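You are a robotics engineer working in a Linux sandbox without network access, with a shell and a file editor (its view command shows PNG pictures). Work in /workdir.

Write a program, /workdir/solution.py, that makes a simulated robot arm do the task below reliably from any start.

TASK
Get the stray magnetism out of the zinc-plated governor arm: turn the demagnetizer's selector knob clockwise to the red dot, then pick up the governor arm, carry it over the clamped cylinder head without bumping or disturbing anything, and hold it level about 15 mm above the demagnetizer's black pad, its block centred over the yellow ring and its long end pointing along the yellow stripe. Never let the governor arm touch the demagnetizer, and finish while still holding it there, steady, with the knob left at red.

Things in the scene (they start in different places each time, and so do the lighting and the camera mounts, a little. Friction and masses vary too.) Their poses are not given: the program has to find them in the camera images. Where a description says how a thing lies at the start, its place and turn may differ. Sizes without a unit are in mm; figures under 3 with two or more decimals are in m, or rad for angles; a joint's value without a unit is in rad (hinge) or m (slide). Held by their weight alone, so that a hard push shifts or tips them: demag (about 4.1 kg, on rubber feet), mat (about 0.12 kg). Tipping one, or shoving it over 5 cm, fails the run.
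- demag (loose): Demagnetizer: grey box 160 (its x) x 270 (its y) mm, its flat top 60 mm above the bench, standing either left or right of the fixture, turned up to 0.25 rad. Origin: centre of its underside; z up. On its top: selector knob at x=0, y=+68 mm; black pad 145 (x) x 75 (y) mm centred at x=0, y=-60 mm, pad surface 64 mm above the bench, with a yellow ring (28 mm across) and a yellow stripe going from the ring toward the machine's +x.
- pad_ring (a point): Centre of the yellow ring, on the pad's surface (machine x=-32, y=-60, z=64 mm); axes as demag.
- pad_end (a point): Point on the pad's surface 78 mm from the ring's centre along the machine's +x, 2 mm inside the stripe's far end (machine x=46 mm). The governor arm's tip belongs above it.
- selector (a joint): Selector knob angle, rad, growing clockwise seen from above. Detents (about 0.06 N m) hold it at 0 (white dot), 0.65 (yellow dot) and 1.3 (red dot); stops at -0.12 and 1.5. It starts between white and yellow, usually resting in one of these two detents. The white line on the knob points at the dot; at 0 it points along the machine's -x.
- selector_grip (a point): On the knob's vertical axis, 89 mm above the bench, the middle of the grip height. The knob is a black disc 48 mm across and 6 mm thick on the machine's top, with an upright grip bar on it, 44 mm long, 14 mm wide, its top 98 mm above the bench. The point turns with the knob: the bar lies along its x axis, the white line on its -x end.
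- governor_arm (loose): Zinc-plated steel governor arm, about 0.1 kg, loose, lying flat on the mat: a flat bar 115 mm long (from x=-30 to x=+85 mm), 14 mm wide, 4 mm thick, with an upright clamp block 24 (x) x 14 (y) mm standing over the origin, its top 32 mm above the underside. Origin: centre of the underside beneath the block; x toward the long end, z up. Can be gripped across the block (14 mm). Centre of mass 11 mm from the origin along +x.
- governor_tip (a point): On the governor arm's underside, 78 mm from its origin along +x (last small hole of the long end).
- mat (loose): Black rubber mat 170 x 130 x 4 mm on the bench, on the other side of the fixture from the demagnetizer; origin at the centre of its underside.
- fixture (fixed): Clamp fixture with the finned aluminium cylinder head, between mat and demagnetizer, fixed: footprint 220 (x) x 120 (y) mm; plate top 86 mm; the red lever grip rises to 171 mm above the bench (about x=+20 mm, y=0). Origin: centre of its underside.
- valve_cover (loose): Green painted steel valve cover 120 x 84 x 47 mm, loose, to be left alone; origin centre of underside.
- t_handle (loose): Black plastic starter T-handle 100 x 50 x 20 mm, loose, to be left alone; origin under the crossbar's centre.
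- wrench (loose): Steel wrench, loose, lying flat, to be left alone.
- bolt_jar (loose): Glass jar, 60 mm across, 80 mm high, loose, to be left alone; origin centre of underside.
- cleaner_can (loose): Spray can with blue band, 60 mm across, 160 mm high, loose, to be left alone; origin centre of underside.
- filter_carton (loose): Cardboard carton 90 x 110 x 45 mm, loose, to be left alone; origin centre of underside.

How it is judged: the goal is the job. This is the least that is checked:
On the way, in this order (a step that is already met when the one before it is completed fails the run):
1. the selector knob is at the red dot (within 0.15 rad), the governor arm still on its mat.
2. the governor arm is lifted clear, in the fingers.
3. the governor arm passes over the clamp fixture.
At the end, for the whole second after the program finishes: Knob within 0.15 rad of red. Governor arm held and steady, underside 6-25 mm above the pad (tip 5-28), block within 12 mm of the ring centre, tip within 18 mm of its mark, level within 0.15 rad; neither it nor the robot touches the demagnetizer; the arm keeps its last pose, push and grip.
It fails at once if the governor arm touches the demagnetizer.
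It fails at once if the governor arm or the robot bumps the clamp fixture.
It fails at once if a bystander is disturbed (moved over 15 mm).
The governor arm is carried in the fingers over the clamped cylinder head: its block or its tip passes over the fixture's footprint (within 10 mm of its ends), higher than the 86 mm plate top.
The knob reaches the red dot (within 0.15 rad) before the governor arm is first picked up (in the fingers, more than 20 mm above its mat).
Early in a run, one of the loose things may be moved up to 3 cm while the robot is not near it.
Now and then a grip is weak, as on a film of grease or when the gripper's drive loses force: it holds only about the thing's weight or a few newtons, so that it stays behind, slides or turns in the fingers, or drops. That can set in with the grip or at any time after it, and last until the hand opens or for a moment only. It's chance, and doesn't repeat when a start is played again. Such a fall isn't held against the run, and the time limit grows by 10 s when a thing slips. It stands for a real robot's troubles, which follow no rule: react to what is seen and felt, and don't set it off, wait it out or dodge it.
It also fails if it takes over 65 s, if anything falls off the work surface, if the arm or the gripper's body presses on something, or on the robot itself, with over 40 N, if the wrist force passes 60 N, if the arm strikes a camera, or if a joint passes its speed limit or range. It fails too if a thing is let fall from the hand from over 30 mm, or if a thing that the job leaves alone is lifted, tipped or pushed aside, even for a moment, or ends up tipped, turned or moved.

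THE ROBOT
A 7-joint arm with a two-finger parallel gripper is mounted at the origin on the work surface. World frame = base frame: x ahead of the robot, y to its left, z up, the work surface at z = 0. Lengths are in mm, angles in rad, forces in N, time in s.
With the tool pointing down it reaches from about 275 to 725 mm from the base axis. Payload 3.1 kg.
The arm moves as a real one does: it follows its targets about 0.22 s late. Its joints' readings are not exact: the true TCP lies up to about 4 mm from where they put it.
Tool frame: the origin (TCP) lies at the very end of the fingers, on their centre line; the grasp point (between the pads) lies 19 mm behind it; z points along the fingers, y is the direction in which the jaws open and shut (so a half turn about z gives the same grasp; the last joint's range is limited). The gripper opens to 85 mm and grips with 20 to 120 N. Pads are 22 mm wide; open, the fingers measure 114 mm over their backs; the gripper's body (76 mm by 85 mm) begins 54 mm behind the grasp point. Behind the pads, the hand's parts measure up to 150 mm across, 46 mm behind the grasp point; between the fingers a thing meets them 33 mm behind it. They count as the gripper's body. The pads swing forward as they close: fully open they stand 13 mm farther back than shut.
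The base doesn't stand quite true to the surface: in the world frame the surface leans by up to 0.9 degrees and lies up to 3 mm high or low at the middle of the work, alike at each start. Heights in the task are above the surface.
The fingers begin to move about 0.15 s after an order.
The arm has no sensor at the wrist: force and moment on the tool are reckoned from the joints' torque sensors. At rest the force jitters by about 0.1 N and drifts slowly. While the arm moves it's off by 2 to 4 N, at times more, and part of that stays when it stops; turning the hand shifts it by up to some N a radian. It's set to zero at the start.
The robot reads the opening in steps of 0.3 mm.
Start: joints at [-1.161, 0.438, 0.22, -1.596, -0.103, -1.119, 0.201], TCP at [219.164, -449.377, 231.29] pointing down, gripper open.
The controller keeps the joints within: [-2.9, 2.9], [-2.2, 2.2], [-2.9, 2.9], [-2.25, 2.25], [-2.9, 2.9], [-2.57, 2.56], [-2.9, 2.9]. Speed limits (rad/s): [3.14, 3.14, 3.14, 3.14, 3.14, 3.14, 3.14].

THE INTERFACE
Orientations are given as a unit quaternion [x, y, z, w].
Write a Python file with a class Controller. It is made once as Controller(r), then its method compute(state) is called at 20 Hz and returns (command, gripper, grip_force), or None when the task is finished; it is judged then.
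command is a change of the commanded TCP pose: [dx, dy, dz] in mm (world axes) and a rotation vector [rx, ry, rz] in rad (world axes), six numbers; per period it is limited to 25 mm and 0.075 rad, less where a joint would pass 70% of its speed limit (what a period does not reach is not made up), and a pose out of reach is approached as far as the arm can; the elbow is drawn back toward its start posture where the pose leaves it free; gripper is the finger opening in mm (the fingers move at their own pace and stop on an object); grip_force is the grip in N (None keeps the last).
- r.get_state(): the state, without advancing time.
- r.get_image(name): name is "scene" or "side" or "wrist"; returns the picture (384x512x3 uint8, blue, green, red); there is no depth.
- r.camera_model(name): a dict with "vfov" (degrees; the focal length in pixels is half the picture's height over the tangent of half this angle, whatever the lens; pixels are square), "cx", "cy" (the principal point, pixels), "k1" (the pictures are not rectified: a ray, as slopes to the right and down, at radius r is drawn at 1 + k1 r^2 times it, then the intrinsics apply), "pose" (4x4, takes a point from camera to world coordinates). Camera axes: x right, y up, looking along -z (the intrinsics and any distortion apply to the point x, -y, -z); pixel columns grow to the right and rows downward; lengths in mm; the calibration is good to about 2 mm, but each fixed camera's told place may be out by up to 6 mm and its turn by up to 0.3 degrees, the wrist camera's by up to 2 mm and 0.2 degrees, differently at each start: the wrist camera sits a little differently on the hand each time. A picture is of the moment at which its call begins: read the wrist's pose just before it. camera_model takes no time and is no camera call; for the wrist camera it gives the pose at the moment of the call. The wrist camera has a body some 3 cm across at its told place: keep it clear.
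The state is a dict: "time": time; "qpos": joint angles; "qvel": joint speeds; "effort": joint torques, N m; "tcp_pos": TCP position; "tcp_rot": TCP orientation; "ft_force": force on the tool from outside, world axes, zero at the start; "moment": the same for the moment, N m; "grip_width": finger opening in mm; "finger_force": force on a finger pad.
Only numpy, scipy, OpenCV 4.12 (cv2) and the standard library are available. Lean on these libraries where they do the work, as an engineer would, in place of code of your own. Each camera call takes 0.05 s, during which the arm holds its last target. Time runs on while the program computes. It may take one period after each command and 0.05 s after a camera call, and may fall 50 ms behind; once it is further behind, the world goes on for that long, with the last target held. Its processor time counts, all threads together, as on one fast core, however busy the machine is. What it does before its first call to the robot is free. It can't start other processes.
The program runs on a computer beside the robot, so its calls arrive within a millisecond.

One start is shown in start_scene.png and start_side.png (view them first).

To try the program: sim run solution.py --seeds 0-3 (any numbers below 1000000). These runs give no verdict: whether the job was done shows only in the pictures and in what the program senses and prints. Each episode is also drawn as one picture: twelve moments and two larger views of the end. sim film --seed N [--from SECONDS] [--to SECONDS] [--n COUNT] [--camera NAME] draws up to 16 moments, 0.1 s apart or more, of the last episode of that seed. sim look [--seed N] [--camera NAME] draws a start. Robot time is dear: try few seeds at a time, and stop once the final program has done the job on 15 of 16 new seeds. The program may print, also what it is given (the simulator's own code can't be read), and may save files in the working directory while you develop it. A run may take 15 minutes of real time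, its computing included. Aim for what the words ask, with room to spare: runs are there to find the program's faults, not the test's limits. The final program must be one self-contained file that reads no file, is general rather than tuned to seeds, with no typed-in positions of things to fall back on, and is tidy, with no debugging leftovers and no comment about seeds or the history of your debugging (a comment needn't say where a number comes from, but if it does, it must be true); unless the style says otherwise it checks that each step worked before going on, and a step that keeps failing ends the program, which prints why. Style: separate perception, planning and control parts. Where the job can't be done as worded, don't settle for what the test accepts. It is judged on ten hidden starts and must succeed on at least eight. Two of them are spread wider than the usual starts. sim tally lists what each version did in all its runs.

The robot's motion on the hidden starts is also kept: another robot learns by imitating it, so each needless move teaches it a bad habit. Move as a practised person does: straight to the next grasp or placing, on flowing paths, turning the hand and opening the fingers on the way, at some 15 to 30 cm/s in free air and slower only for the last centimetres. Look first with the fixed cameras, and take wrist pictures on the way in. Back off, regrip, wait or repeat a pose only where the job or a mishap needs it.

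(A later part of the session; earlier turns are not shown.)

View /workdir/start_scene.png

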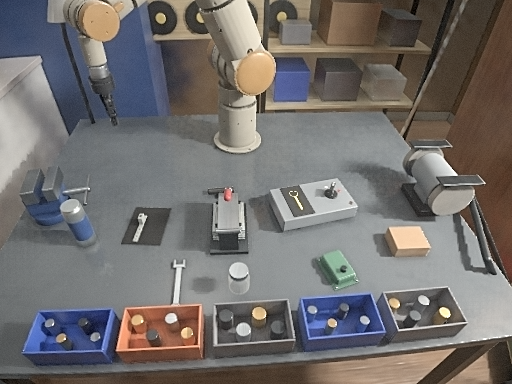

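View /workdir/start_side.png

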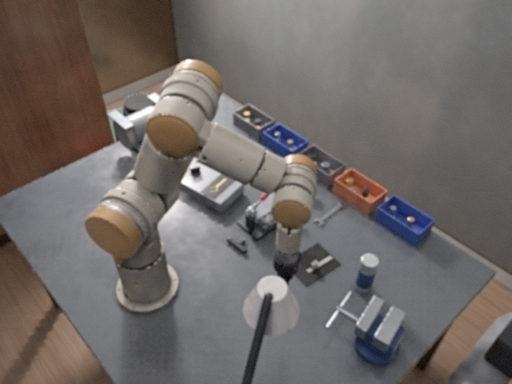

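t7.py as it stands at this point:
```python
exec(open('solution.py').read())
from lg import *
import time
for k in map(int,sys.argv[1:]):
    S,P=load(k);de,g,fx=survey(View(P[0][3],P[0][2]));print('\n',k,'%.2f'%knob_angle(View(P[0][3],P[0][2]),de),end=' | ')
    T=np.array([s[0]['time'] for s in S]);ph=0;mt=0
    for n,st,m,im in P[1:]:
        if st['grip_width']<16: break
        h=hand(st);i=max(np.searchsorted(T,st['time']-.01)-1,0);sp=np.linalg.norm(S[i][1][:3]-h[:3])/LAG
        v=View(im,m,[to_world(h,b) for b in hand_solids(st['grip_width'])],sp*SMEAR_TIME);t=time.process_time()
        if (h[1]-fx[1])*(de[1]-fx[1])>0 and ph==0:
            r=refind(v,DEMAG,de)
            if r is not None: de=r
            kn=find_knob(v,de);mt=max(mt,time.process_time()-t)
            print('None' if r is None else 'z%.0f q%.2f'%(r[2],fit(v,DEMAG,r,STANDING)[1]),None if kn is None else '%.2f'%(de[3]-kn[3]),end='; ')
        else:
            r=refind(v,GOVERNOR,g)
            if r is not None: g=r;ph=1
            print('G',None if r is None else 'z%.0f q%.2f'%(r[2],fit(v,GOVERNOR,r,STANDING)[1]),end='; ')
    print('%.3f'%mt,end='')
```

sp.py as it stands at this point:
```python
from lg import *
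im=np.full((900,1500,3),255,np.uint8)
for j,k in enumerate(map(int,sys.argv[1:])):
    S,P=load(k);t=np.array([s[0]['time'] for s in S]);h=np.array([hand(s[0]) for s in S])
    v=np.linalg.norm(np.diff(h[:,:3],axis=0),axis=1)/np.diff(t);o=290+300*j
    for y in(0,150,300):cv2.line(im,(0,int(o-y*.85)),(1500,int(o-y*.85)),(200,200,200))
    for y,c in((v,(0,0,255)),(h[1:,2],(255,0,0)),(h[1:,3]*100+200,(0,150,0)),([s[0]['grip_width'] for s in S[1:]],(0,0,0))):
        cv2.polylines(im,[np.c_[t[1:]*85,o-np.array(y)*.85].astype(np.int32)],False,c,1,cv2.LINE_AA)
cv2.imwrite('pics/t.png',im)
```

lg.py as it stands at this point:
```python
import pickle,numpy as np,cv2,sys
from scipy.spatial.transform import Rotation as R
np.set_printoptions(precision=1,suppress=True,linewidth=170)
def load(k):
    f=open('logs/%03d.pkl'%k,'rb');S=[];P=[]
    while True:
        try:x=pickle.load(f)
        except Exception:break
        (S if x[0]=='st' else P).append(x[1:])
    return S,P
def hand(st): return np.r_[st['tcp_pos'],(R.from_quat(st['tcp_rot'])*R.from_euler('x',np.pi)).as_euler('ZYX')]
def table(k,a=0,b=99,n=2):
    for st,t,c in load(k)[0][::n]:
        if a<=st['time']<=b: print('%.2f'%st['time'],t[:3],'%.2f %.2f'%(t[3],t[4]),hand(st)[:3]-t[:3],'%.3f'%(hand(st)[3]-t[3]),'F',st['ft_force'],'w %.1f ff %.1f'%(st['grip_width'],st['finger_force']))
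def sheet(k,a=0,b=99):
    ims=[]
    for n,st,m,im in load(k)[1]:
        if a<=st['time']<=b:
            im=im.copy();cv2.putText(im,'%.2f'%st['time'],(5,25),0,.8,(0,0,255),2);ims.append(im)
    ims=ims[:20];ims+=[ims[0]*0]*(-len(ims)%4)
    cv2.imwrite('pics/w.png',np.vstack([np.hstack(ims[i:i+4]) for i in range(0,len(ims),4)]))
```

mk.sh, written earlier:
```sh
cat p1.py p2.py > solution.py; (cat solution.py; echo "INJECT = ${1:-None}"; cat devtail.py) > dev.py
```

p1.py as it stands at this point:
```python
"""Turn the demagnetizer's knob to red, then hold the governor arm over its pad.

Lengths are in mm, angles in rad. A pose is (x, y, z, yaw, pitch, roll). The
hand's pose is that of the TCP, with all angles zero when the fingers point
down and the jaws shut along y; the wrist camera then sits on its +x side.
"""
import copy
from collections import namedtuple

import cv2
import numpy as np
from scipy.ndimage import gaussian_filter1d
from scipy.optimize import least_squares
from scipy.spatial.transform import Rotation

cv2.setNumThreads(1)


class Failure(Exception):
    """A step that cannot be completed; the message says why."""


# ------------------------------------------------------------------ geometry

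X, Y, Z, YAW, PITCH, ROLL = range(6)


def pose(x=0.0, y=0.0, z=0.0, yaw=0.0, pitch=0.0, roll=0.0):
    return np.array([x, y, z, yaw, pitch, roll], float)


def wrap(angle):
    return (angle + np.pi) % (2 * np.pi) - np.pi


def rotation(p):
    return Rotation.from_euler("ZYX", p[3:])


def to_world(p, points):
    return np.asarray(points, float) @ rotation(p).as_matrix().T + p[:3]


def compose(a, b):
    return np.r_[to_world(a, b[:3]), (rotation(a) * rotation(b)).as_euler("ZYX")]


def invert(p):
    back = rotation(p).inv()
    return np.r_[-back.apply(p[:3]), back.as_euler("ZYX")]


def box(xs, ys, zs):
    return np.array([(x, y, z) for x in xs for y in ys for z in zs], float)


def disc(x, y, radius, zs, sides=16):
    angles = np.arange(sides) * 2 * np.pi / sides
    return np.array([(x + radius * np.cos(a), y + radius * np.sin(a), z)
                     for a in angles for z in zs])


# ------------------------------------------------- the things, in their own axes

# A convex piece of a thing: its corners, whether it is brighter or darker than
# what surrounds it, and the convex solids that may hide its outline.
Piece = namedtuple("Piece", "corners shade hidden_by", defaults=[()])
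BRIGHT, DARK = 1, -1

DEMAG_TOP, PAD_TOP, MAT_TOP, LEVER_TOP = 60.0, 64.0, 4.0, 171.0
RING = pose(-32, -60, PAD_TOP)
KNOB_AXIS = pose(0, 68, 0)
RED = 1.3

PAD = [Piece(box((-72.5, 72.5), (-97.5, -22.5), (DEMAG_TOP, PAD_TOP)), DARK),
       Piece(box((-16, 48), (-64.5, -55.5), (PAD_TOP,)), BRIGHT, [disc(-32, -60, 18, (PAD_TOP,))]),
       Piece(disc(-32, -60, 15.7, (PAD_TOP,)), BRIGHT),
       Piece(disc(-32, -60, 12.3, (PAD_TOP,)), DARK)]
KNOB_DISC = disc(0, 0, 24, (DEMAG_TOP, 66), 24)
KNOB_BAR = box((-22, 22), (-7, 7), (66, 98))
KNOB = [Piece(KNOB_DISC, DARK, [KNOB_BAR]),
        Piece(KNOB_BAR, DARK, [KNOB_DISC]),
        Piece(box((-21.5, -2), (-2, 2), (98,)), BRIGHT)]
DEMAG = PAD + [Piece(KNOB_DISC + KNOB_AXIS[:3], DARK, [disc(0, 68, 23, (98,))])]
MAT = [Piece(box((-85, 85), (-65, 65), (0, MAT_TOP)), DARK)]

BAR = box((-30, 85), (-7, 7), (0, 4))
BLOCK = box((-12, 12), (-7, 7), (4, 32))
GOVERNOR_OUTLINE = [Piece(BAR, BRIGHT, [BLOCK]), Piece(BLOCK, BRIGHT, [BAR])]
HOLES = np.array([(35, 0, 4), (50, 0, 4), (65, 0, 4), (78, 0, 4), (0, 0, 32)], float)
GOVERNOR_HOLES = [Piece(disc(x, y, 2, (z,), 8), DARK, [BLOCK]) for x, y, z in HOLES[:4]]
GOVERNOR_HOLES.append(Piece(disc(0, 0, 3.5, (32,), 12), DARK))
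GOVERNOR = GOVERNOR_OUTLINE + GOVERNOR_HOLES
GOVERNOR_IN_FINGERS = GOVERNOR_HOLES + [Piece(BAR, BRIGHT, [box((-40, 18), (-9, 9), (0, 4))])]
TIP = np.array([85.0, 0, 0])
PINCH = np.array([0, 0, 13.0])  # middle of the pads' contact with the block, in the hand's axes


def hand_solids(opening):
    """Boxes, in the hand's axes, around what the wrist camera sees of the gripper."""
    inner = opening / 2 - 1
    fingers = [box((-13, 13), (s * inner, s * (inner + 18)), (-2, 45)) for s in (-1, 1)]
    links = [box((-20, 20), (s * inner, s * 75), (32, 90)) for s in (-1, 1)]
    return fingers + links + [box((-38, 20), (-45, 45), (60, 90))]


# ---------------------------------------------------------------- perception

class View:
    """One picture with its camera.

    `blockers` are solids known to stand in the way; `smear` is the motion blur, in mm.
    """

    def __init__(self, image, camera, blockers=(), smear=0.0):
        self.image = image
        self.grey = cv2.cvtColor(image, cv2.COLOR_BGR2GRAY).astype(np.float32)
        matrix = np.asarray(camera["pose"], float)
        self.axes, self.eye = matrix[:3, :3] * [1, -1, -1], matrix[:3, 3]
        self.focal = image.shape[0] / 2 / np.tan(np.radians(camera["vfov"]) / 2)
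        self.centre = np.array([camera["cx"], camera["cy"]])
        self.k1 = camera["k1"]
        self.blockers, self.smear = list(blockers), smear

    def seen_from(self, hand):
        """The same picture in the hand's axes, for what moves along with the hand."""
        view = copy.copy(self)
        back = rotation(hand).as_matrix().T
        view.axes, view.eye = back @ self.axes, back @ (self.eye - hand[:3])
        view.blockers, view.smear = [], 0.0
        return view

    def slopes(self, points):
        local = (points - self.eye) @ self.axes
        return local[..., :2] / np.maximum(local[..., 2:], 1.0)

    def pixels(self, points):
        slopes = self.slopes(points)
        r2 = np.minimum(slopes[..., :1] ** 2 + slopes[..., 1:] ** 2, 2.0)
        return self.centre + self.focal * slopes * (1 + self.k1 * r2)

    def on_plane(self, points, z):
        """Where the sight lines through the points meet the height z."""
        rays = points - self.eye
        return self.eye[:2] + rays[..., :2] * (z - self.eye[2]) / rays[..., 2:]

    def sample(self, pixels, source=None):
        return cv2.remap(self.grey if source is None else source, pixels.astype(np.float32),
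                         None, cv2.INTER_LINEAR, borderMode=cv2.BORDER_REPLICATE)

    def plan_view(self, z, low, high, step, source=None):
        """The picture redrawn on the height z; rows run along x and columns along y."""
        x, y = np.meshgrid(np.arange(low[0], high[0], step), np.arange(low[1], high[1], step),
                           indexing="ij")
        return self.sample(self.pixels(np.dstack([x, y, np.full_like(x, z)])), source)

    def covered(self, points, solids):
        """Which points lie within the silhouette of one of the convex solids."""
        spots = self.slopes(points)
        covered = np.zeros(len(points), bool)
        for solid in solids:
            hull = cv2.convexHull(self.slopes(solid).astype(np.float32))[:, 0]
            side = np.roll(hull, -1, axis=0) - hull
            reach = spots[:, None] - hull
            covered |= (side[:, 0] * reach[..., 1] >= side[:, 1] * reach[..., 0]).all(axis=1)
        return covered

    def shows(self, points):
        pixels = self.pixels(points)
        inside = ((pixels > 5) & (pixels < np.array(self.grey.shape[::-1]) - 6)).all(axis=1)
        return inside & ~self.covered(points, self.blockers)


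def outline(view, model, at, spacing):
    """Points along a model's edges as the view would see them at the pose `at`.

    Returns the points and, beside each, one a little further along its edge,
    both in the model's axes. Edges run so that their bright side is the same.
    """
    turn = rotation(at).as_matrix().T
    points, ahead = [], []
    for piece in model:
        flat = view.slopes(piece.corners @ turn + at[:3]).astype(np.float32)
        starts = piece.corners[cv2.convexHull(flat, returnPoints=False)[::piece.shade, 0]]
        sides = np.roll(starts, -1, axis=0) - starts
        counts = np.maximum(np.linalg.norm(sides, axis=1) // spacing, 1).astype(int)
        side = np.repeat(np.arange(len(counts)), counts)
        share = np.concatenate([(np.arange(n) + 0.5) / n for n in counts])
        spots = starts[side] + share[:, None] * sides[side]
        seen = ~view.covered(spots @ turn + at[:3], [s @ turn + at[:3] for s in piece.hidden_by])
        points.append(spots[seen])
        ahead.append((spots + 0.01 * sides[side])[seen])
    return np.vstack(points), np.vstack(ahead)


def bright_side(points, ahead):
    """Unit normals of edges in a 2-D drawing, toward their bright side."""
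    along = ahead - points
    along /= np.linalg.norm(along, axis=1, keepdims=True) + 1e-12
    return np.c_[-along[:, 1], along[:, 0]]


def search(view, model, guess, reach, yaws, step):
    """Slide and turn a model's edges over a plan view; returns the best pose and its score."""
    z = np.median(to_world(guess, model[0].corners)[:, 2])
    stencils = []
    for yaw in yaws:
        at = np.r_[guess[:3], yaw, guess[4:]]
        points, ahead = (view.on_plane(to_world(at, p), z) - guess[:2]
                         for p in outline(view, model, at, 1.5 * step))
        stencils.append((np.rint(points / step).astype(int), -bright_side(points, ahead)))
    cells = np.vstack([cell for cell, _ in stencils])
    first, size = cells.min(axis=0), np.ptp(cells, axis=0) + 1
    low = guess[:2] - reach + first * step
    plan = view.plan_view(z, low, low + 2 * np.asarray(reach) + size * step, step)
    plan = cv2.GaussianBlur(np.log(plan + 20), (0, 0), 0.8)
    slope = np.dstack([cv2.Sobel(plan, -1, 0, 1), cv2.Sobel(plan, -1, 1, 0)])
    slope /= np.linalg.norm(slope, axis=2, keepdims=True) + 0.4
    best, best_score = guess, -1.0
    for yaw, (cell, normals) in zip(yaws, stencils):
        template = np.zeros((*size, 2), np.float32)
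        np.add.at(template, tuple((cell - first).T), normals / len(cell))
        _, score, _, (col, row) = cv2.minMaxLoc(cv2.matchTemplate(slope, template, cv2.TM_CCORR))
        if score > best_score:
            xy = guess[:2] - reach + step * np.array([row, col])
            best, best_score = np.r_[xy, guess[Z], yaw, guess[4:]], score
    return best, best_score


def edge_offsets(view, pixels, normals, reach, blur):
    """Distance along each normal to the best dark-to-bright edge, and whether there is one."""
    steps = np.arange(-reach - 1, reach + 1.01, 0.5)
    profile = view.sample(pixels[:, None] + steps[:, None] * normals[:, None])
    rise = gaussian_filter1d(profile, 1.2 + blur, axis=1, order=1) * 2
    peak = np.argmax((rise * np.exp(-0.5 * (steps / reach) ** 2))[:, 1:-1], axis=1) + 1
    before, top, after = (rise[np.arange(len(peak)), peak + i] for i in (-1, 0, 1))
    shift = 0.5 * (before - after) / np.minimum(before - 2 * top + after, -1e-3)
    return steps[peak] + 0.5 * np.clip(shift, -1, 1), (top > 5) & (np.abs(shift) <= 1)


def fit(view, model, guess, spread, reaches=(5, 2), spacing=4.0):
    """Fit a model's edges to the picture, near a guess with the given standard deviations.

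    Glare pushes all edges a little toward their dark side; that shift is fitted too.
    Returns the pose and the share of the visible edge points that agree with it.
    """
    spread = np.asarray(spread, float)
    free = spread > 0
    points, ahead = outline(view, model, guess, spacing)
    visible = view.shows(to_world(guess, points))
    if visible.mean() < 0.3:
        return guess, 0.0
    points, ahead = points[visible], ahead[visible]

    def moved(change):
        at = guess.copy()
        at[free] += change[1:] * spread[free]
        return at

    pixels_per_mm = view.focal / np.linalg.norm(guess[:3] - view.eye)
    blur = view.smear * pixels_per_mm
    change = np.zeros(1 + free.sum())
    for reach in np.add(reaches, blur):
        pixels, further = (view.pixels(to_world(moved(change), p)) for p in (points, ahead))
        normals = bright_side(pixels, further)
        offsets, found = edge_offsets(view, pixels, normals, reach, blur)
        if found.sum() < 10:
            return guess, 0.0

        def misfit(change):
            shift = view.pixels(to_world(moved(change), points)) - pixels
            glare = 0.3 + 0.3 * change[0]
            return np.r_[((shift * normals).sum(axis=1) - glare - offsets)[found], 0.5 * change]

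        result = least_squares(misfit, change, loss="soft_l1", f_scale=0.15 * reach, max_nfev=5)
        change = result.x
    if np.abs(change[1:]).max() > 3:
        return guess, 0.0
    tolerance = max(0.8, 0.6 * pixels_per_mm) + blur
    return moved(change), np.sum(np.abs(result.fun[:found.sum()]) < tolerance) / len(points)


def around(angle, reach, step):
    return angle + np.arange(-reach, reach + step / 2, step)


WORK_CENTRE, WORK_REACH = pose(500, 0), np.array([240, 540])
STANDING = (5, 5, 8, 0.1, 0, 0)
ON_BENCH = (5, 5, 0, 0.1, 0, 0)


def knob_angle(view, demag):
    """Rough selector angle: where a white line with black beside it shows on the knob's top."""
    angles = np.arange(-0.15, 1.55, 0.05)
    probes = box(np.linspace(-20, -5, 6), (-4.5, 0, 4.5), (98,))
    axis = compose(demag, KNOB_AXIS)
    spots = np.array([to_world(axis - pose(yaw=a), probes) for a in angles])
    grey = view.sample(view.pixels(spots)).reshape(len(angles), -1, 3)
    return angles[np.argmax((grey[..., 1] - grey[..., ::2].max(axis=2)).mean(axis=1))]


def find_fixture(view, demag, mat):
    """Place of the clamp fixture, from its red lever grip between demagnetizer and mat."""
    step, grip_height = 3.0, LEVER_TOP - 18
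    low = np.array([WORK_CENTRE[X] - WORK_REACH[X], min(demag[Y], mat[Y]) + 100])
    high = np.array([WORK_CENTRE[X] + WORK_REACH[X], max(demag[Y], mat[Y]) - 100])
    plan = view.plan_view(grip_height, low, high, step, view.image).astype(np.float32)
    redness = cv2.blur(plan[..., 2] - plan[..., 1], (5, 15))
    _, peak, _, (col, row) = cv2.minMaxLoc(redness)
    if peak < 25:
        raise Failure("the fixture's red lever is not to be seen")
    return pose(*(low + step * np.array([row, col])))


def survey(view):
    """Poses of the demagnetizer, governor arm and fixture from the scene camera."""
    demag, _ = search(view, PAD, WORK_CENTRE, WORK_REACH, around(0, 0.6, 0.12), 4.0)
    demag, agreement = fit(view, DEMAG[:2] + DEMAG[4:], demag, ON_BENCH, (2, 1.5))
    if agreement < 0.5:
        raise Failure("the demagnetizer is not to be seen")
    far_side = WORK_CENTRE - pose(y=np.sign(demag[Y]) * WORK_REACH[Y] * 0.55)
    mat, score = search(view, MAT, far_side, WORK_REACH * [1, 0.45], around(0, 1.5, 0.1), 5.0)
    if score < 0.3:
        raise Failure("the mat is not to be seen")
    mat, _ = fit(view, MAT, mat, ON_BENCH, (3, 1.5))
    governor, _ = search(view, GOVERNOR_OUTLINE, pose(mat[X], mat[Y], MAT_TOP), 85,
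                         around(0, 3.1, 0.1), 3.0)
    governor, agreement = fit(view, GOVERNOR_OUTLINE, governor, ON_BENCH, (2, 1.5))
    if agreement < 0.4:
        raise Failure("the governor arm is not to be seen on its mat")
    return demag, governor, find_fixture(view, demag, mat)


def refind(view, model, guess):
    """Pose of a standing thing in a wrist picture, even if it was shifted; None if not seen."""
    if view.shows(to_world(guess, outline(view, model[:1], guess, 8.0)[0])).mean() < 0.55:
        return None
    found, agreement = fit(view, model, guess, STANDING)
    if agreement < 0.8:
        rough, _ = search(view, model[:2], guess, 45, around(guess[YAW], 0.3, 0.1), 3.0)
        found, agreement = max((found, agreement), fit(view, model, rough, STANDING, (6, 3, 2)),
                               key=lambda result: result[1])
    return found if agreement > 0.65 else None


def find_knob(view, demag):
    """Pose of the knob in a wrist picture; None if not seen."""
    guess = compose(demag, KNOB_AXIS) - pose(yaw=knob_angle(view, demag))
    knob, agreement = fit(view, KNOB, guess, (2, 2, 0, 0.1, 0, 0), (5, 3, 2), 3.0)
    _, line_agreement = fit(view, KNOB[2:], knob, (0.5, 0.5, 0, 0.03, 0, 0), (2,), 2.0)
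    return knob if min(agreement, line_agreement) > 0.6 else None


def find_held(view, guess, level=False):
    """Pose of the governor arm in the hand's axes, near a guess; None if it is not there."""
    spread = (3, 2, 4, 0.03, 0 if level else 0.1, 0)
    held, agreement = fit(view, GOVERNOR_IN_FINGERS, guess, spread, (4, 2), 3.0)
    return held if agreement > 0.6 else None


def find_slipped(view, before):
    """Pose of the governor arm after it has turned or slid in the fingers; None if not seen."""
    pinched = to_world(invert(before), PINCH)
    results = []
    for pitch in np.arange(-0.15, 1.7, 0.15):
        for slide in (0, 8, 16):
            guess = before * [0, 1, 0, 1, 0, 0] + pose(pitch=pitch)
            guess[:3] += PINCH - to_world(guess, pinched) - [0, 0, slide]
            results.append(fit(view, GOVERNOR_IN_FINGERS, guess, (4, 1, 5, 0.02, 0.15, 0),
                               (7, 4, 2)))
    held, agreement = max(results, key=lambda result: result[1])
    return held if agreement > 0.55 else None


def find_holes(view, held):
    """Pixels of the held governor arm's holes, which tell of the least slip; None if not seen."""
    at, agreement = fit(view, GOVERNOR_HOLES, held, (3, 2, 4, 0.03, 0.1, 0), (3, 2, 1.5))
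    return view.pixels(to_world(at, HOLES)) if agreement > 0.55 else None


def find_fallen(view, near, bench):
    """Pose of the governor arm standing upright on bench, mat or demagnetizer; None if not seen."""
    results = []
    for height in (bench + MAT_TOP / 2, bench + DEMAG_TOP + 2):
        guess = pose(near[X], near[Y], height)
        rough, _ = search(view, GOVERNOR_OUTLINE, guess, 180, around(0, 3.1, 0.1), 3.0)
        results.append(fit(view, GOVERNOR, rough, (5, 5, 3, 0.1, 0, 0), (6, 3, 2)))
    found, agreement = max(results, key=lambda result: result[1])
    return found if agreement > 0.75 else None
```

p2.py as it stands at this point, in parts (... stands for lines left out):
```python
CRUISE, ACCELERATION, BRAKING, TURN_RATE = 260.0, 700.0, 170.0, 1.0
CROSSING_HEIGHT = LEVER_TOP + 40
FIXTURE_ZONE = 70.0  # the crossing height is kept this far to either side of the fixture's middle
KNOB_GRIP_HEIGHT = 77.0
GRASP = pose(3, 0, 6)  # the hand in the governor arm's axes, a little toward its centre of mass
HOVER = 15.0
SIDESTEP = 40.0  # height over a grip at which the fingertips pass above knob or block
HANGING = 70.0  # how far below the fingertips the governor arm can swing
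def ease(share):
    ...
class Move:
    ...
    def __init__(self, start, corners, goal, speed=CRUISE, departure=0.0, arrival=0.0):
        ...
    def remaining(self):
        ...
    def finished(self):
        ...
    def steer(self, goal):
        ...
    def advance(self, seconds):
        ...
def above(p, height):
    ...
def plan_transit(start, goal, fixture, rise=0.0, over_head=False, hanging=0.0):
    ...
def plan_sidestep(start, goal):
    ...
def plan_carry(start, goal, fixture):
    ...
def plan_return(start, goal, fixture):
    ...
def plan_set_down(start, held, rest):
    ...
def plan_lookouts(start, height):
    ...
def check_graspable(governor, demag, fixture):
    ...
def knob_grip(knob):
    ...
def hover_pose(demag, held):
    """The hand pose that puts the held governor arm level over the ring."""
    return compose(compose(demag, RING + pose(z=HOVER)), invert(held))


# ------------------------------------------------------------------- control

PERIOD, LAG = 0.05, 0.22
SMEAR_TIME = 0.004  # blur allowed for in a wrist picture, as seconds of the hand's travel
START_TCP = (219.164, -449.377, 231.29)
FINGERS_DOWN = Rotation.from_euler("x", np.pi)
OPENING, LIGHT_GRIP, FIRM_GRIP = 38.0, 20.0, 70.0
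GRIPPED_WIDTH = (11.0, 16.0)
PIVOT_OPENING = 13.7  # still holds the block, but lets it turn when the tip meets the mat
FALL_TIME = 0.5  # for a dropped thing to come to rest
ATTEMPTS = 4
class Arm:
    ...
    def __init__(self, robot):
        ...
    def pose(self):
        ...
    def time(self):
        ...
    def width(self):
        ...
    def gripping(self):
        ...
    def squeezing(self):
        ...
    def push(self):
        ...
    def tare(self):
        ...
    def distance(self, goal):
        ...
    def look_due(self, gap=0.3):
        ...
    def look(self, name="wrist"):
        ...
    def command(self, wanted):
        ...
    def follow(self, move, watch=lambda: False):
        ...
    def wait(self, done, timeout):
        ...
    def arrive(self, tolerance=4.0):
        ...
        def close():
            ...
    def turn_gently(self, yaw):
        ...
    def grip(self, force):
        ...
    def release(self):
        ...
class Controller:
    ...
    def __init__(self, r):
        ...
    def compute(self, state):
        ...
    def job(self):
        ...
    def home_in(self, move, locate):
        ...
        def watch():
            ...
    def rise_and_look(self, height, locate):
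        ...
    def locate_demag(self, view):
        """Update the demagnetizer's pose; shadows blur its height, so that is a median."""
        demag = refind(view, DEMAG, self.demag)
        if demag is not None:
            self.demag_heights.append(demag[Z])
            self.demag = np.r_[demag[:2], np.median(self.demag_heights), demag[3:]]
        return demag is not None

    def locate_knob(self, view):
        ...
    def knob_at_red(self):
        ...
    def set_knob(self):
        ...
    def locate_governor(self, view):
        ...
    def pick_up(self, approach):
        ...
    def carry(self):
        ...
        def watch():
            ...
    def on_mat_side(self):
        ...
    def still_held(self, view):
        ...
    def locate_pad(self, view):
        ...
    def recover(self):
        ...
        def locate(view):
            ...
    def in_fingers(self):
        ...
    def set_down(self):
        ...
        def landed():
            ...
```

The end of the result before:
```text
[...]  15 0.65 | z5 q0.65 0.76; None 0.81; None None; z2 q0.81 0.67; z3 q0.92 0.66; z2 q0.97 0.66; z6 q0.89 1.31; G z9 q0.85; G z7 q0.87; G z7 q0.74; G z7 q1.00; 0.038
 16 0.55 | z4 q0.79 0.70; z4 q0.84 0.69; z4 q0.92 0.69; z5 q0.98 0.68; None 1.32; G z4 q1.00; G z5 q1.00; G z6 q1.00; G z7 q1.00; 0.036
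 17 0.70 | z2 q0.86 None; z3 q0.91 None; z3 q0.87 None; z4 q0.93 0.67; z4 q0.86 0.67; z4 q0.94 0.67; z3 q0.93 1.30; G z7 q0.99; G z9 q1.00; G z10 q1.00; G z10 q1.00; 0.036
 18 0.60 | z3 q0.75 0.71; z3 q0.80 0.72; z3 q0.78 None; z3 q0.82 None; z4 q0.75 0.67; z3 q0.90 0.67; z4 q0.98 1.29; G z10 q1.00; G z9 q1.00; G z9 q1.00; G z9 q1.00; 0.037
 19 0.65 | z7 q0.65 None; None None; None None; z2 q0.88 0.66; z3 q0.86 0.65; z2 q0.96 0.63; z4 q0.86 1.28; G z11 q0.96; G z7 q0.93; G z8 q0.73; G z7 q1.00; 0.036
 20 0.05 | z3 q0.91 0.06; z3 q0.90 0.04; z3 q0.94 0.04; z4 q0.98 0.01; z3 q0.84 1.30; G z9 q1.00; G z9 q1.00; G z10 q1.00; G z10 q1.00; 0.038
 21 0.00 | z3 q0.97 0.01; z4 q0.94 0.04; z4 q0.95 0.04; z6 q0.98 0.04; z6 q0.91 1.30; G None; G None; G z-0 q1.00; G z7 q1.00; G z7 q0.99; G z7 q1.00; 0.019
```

```bash
cd /workdir; python3 - <<'E'
s=open('p1.py').read()
a=s.index("def refind(");b=s.index("def find_knob(")
s=s[:a]+'''def refind(view, model, guess):
    """Pose of a standing thing in a wrist picture, even if it was shifted; None if not seen.

    Its height is judged by its apparent size, and so only from a near and full view.
    """
    in_view = view.shows(to_world(guess, outline(view, model[:1], guess, 8.0)[0])).mean()
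    if in_view < 0.55:
        return None
    spread = STANDING if in_view > 0.8 and np.linalg.norm(guess[:3] - view.eye) < 380 else ON_BENCH
    found, agreement = fit(view, model, guess, spread)
    if agreement < 0.8:
        rough, _ = search(view, model[:2], guess, 45, around(guess[YAW], 0.3, 0.1), 3.0)
        found, agreement = max((found, agreement), fit(view, model, rough, spread, (6, 3, 2)),
                               key=lambda result: result[1])
    return found if agreement > 0.62 else None


'''+s[b:]
s=s.replace("STANDING = (5, 5, 8, 0.1, 0, 0)\nON_BENCH = (5, 5, 0, 0.1, 0, 0)","# Standard deviations of a guessed pose, with its height open or taken as known.\nSTANDING = (6, 6, 5, 0.1, 0, 0)\nON_BENCH = (6, 6, 0, 0.1, 0, 0)")
open('p1.py','w').write(s)
s=open('p2.py').read()
s=s.replace("SMEAR_TIME = 0.004","SMEAR_TIME = 0.006")
s=s.replace('''            self.demag_heights.append(demag[Z])
            self.demag = np.r_[demag[:2], np.median(self.demag_heights), demag[3:]]
''','''            if demag[Z] != self.demag[Z]:
                self.demag_heights.append(demag[Z])
                demag[Z] = np.median(self.demag_heights)
            self.demag = demag
''')
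open('p2.py','w').write(s)
E
sh mk.sh; python3 t7.py $(seq 10 21); echo; sim run dev.py --seeds 11-12 | grep -v drawn;  sim run dev.py --seeds 18-19 | grep -v drawn; python3 sp.py 31 32 34
```

View /workdir/pics/t.png

```text

 10 0.65 | z0 q0.94 0.71; z0 q0.99 0.71; z0 q0.99 0.70; z3 q0.97 0.66; z3 q0.96 1.31; G z4 q0.98; G z3 q0.99; G z5 q1.00; G z5 q1.00; 0.018
 11 0.10 | z0 q0.81 None; z2 q0.78 0.07; z2 q0.67 None; z2 q0.95 0.05; z3 q0.94 0.02; z3 q0.98 0.02; z3 q0.94 1.30; G z4 q0.97; G z8 q0.97; G z7 q0.89; G z6 q1.00; 0.037
 12 0.65 | z0 q0.86 None; z4 q0.94 0.69; z4 q0.98 0.68; z5 q0.99 0.67; z5 q0.95 0.67; z5 q0.98 0.67; z5 q0.99 1.31; G None; G z6 q1.00; G z7 q1.00; G z8 q1.00; 0.036
 13 0.65 | z0 q0.92 0.69; z3 q0.94 0.69; z4 q0.90 0.70; z5 q0.96 0.67; z5 q0.98 1.31; G z4 q1.00; G z6 q1.00; G z6 q1.00; G z7 q1.00; 0.035
 14 0.55 | z0 q0.85 None; z3 q0.86 0.70; z3 q0.90 0.69; z3 q0.90 0.69; z3 q0.87 0.68; z4 q0.92 0.68; z4 q0.95 1.30; G z4 q1.00; G z5 q1.00; G z6 q1.00; G z6 q0.99; G z6 q1.00; 0.037
 15 0.65 | z0 q0.68 None; None None; None None; z2 q0.80 0.67; z3 q0.94 0.66; z2 q0.98 0.67; z2 q0.91 1.30; G z4 q0.91; G z7 q0.96; G z7 q0.88; G z7 q1.00; 0.039
 16 0.55 | z0 q0.84 0.72; z4 q0.84 0.69; z4 q0.95 0.69; z5 q0.98 0.68; None 1.32; G z4 q1.00; G z5 q1.00; G z6 q0.99; G z7 q1.00; 0.035
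 17 0.65 | z0 q0.93 None; z3 q0.89 None; z3 q0.84 None; z4 q0.98 0.67; z4 q0.88 0.67; z4 q0.98 0.67; z4 q0.95 1.30; G z4 q0.99; G z9 q0.99; G z10 q1.00; G z10 q1.00; 0.036
 18 0.60 | z0 q0.86 0.75; z3 q0.87 0.72; z3 q0.82 None; z3 q0.86 None; z4 q0.76 0.67; z3 q0.95 0.67; z3 q0.99 None; G z4 q1.00; G z9 q1.00; G z9 q1.00; G z9 q1.00; 0.037
 19 0.65 | z0 q0.71 None; z2 q0.67 None; z3 q0.62 None; z1 q0.91 0.66; z3 q0.86 0.65; z2 q0.95 0.64; z2 q0.92 1.29; G z4 q0.98; G z7 q0.98; G z8 q0.88; G z7 q1.00; 0.034
 20 0.05 | z0 q0.89 0.10; z3 q0.88 0.05; z3 q0.88 0.03; z3 q0.99 0.01; z3 q0.86 1.30; G z4 q1.00; G z10 q1.00; G z10 q1.00; G z10 q1.00; 0.037
 21 0.00 | z0 q0.94 0.06; z0 q0.91 0.06; z4 q0.95 0.05; z4 q0.99 0.04; z4 q0.97 1.33; G None; G None; G z4 q1.00; G z7 q1.00; G z7 q1.00; G z7 q1.00; 0.018
seed 11: ran (20.31 s, 0.51 s of it while the program computed)
  peaks (forces smoothed over 0.04 s; joint_speed as a share of its limit): {'wrist_N': 10.38, 'joint_speed': 0.4}
  printed:
    log 31
      knob 1.298 [521.024 345.282   2.02 ]
      carry False minq 0.00 maxshift 0.00 held [-1.753 -0.542 -3.42  -0.001  0.   ] rel [ 190.291 -549.84   -57.703    0.362    0.001    0.001]
    The grip failed at 12.0 s: taking the governor arm again.
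      slipped [ -1.579  -0.754 -10.435   0.     -0.013   0.   ]
      set down 12.21 [-1.753 -0.542 -3.42  -0.001  0.    -0.   ] [ 555.25  -349.779   18.65     0.18     0.001    0.003] 13.92
      found 13.66 [ 553.486 -352.052    7.491    0.176    0.       0.   ]
      carry True minq 0.93 maxshift 0.43 held [-2.154 -0.663 -4.67   0.003  0.   ] rel [-0.219  0.325 16.543  0.001 -0.     0.   ]
    Done: the knob is at red and the governor arm is held over the pad.
seed 12: ran (14.26 s, 0.21 s of it while the program computed)
  peaks (forces smoothed over 0.04 s; joint_speed as a share of its limit): {'wrist_N': 12.67, 'joint_speed': 0.25}
  printed:
    log 32
      knob 1.306 [ 540.148 -199.236    4.701]
      carry True minq 0.95 maxshift 0.28 held [-3.17   0.021 -5.81   0.001  0.   ] rel [-0.747 -0.861 16.814 -0.003 -0.     0.   ]
    Done: the knob is at red and the governor arm is held over the pad.
2 run
seed 18: ran (15.79 s, 0.19 s of it while the program computed)
  peaks (forces smoothed over 0.04 s; joint_speed as a share of its limit): {'wrist_N': 7.34, 'joint_speed': 0.39}
  printed:
    log 34
      knob 1.290 [587.625 322.469   3.236]
      carry True minq 0.93 maxshift 0.49 held [-2.449 -0.274 -5.122  0.002  0.   ] rel [ 0.488 -0.089 16.884 -0.002 -0.     0.   ]
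    Done: the knob is at red and the governor arm is held over the pad.
seed 19: ran (16.15 s, 0.2 s of it while the program computed)
  peaks (forces smoothed over 0.04 s; joint_speed as a share of its limit): {'wrist_N': 14.82, 'joint_speed': 0.43}
  printed:
    log 33
      knob 1.290 [373.493 388.767   1.882]
      carry True minq 0.95 maxshift 0.46 held [-3.222  0.883 -4.867 -0.001  0.   ] rel [ 0.979  0.53  16.719 -0.005 -0.001 -0.001]
    Done: the knob is at red and the governor arm is held over the pad.
2 run
```

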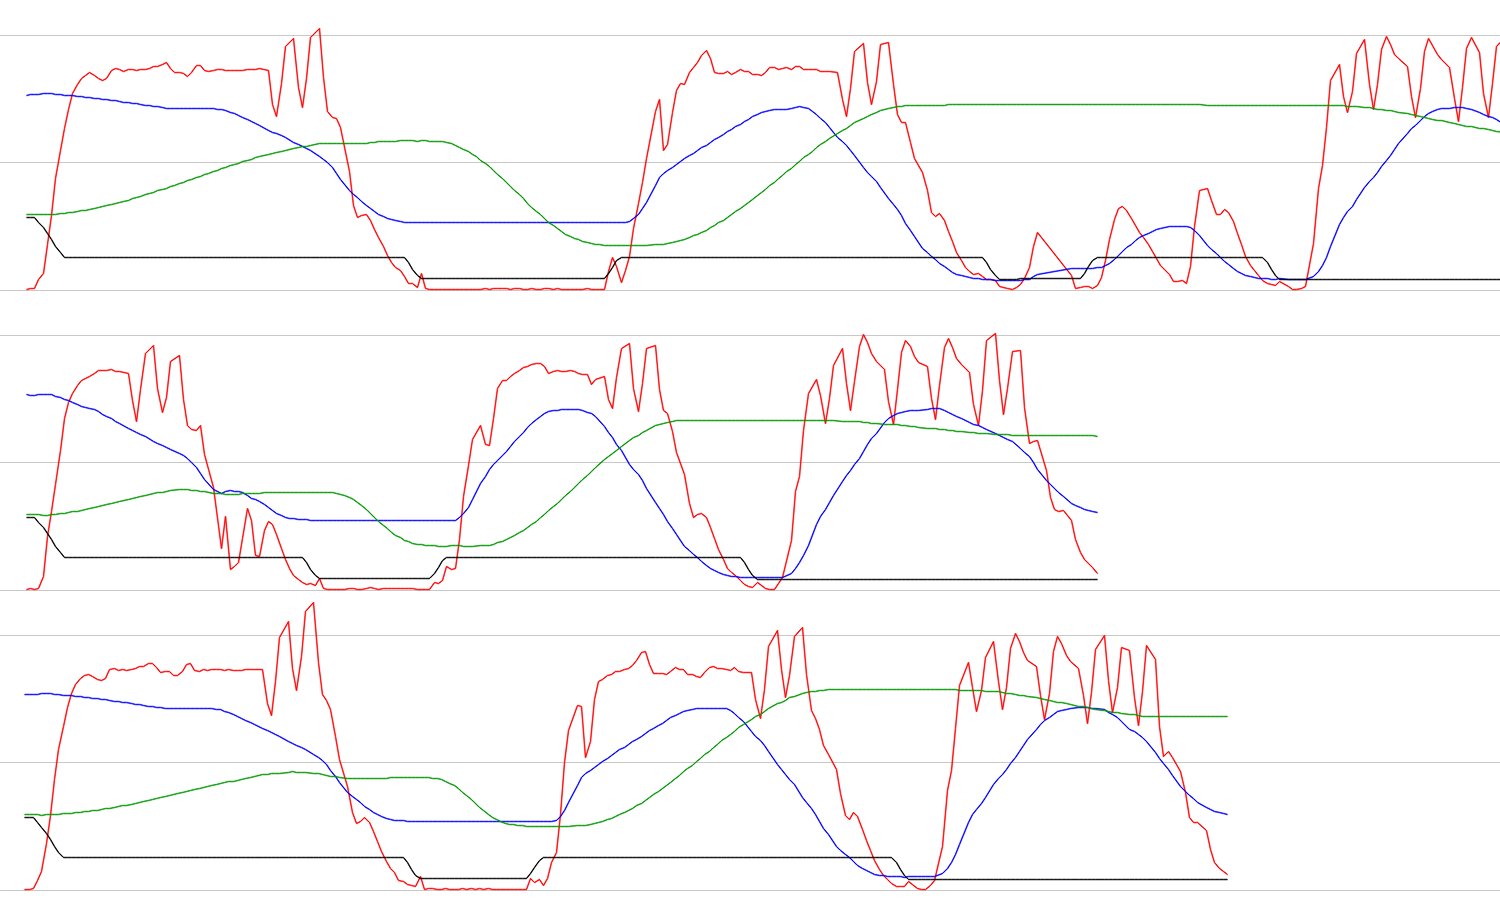

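```bash
cd /workdir; cat > t9.py <<'E'
exec(open('solution.py').read())
from lg import *
for k in list(range(1,7))+list(range(10,22))+[31,32,33,34]:
    S,P=load(k);v=View(P[0][3],P[0][2]);de,g,fx=survey(v)
    T=np.array([s[0]['time'] for s in S]);tg=min(s[0]['time'] for s in S if s[0]['grip_width']<16)
    for n,st,m,im in P[1:]:
        h=hand(st);i=max(np.searchsorted(T,st['time']-.01)-1,0);sp=np.linalg.norm(S[i][1][:3]-h[:3])/LAG
        v=View(im,m,[to_world(h,b) for b in hand_solids(st['grip_width'])],sp*SMEAR_TIME)
        r=refind(v,DEMAG,de)
        if r is not None: de=r
        if st['time']>tg:
            a=knob_angle(v,de);kn,q=fit(v,KNOB,compose(de,KNOB_AXIS)-pose(yaw=a),(2,2,0,.1,0,0),(5,3,2),3.)
            print(k,'z%.0f sp%.0f a %.2f %.3f q %.2f line %.2f'%(h[2],sp,a,de[3]-kn[3],q,fit(v,KNOB[2:],kn,(.5,.5,0,.03,0,0),(2,),2.)[1]));break
E
python3 t9.py
```

```text
1 z106 sp190 a 1.35 1.284 q 0.89 line 1.00
2 z98 sp175 a 1.25 1.309 q 0.96 line 1.00
3 z102 sp194 a 1.25 1.289 q 0.79 line 0.91
4 z99 sp203 a 1.35 1.299 q 0.90 line 0.91
5 z105 sp192 a 1.25 1.305 q 0.93 line 1.00
6 z103 sp203 a 1.25 1.294 q 0.74 line 0.00
10 z104 sp194 a 1.25 1.308 q 0.95 line 0.91
11 z102 sp191 a 1.25 1.297 q 0.81 line 1.00
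12 z107 sp193 a 1.25 1.314 q 0.88 line 1.00
13 z105 sp191 a 1.25 1.309 q 0.92 line 0.91
14 z104 sp180 a 1.25 1.300 q 0.92 line 0.95
15 z103 sp195 a 1.35 1.298 q 0.78 line 1.00
16 z97 sp179 a 1.30 1.319 q 0.94 line 1.00
17 z105 sp192 a 1.30 1.303 q 0.76 line 0.77
18 z104 sp196 a 1.25 1.284 q 0.88 line 0.00
19 z103 sp191 a 1.25 1.292 q 0.90 line 1.00
20 z97 sp178 a 1.25 1.298 q 0.96 line 0.91
21 z97 sp179 a 1.40 1.327 q 0.92 line 0.86
31 z103 sp192 a 1.25 1.298 q 0.82 line 0.86
32 z106 sp194 a 1.25 1.306 q 0.85 line 1.00
33 z104 sp193 a 1.25 1.291 q 0.85 line 0.91
34 z103 sp200 a 1.25 1.291 q 0.88 line 1.00
```

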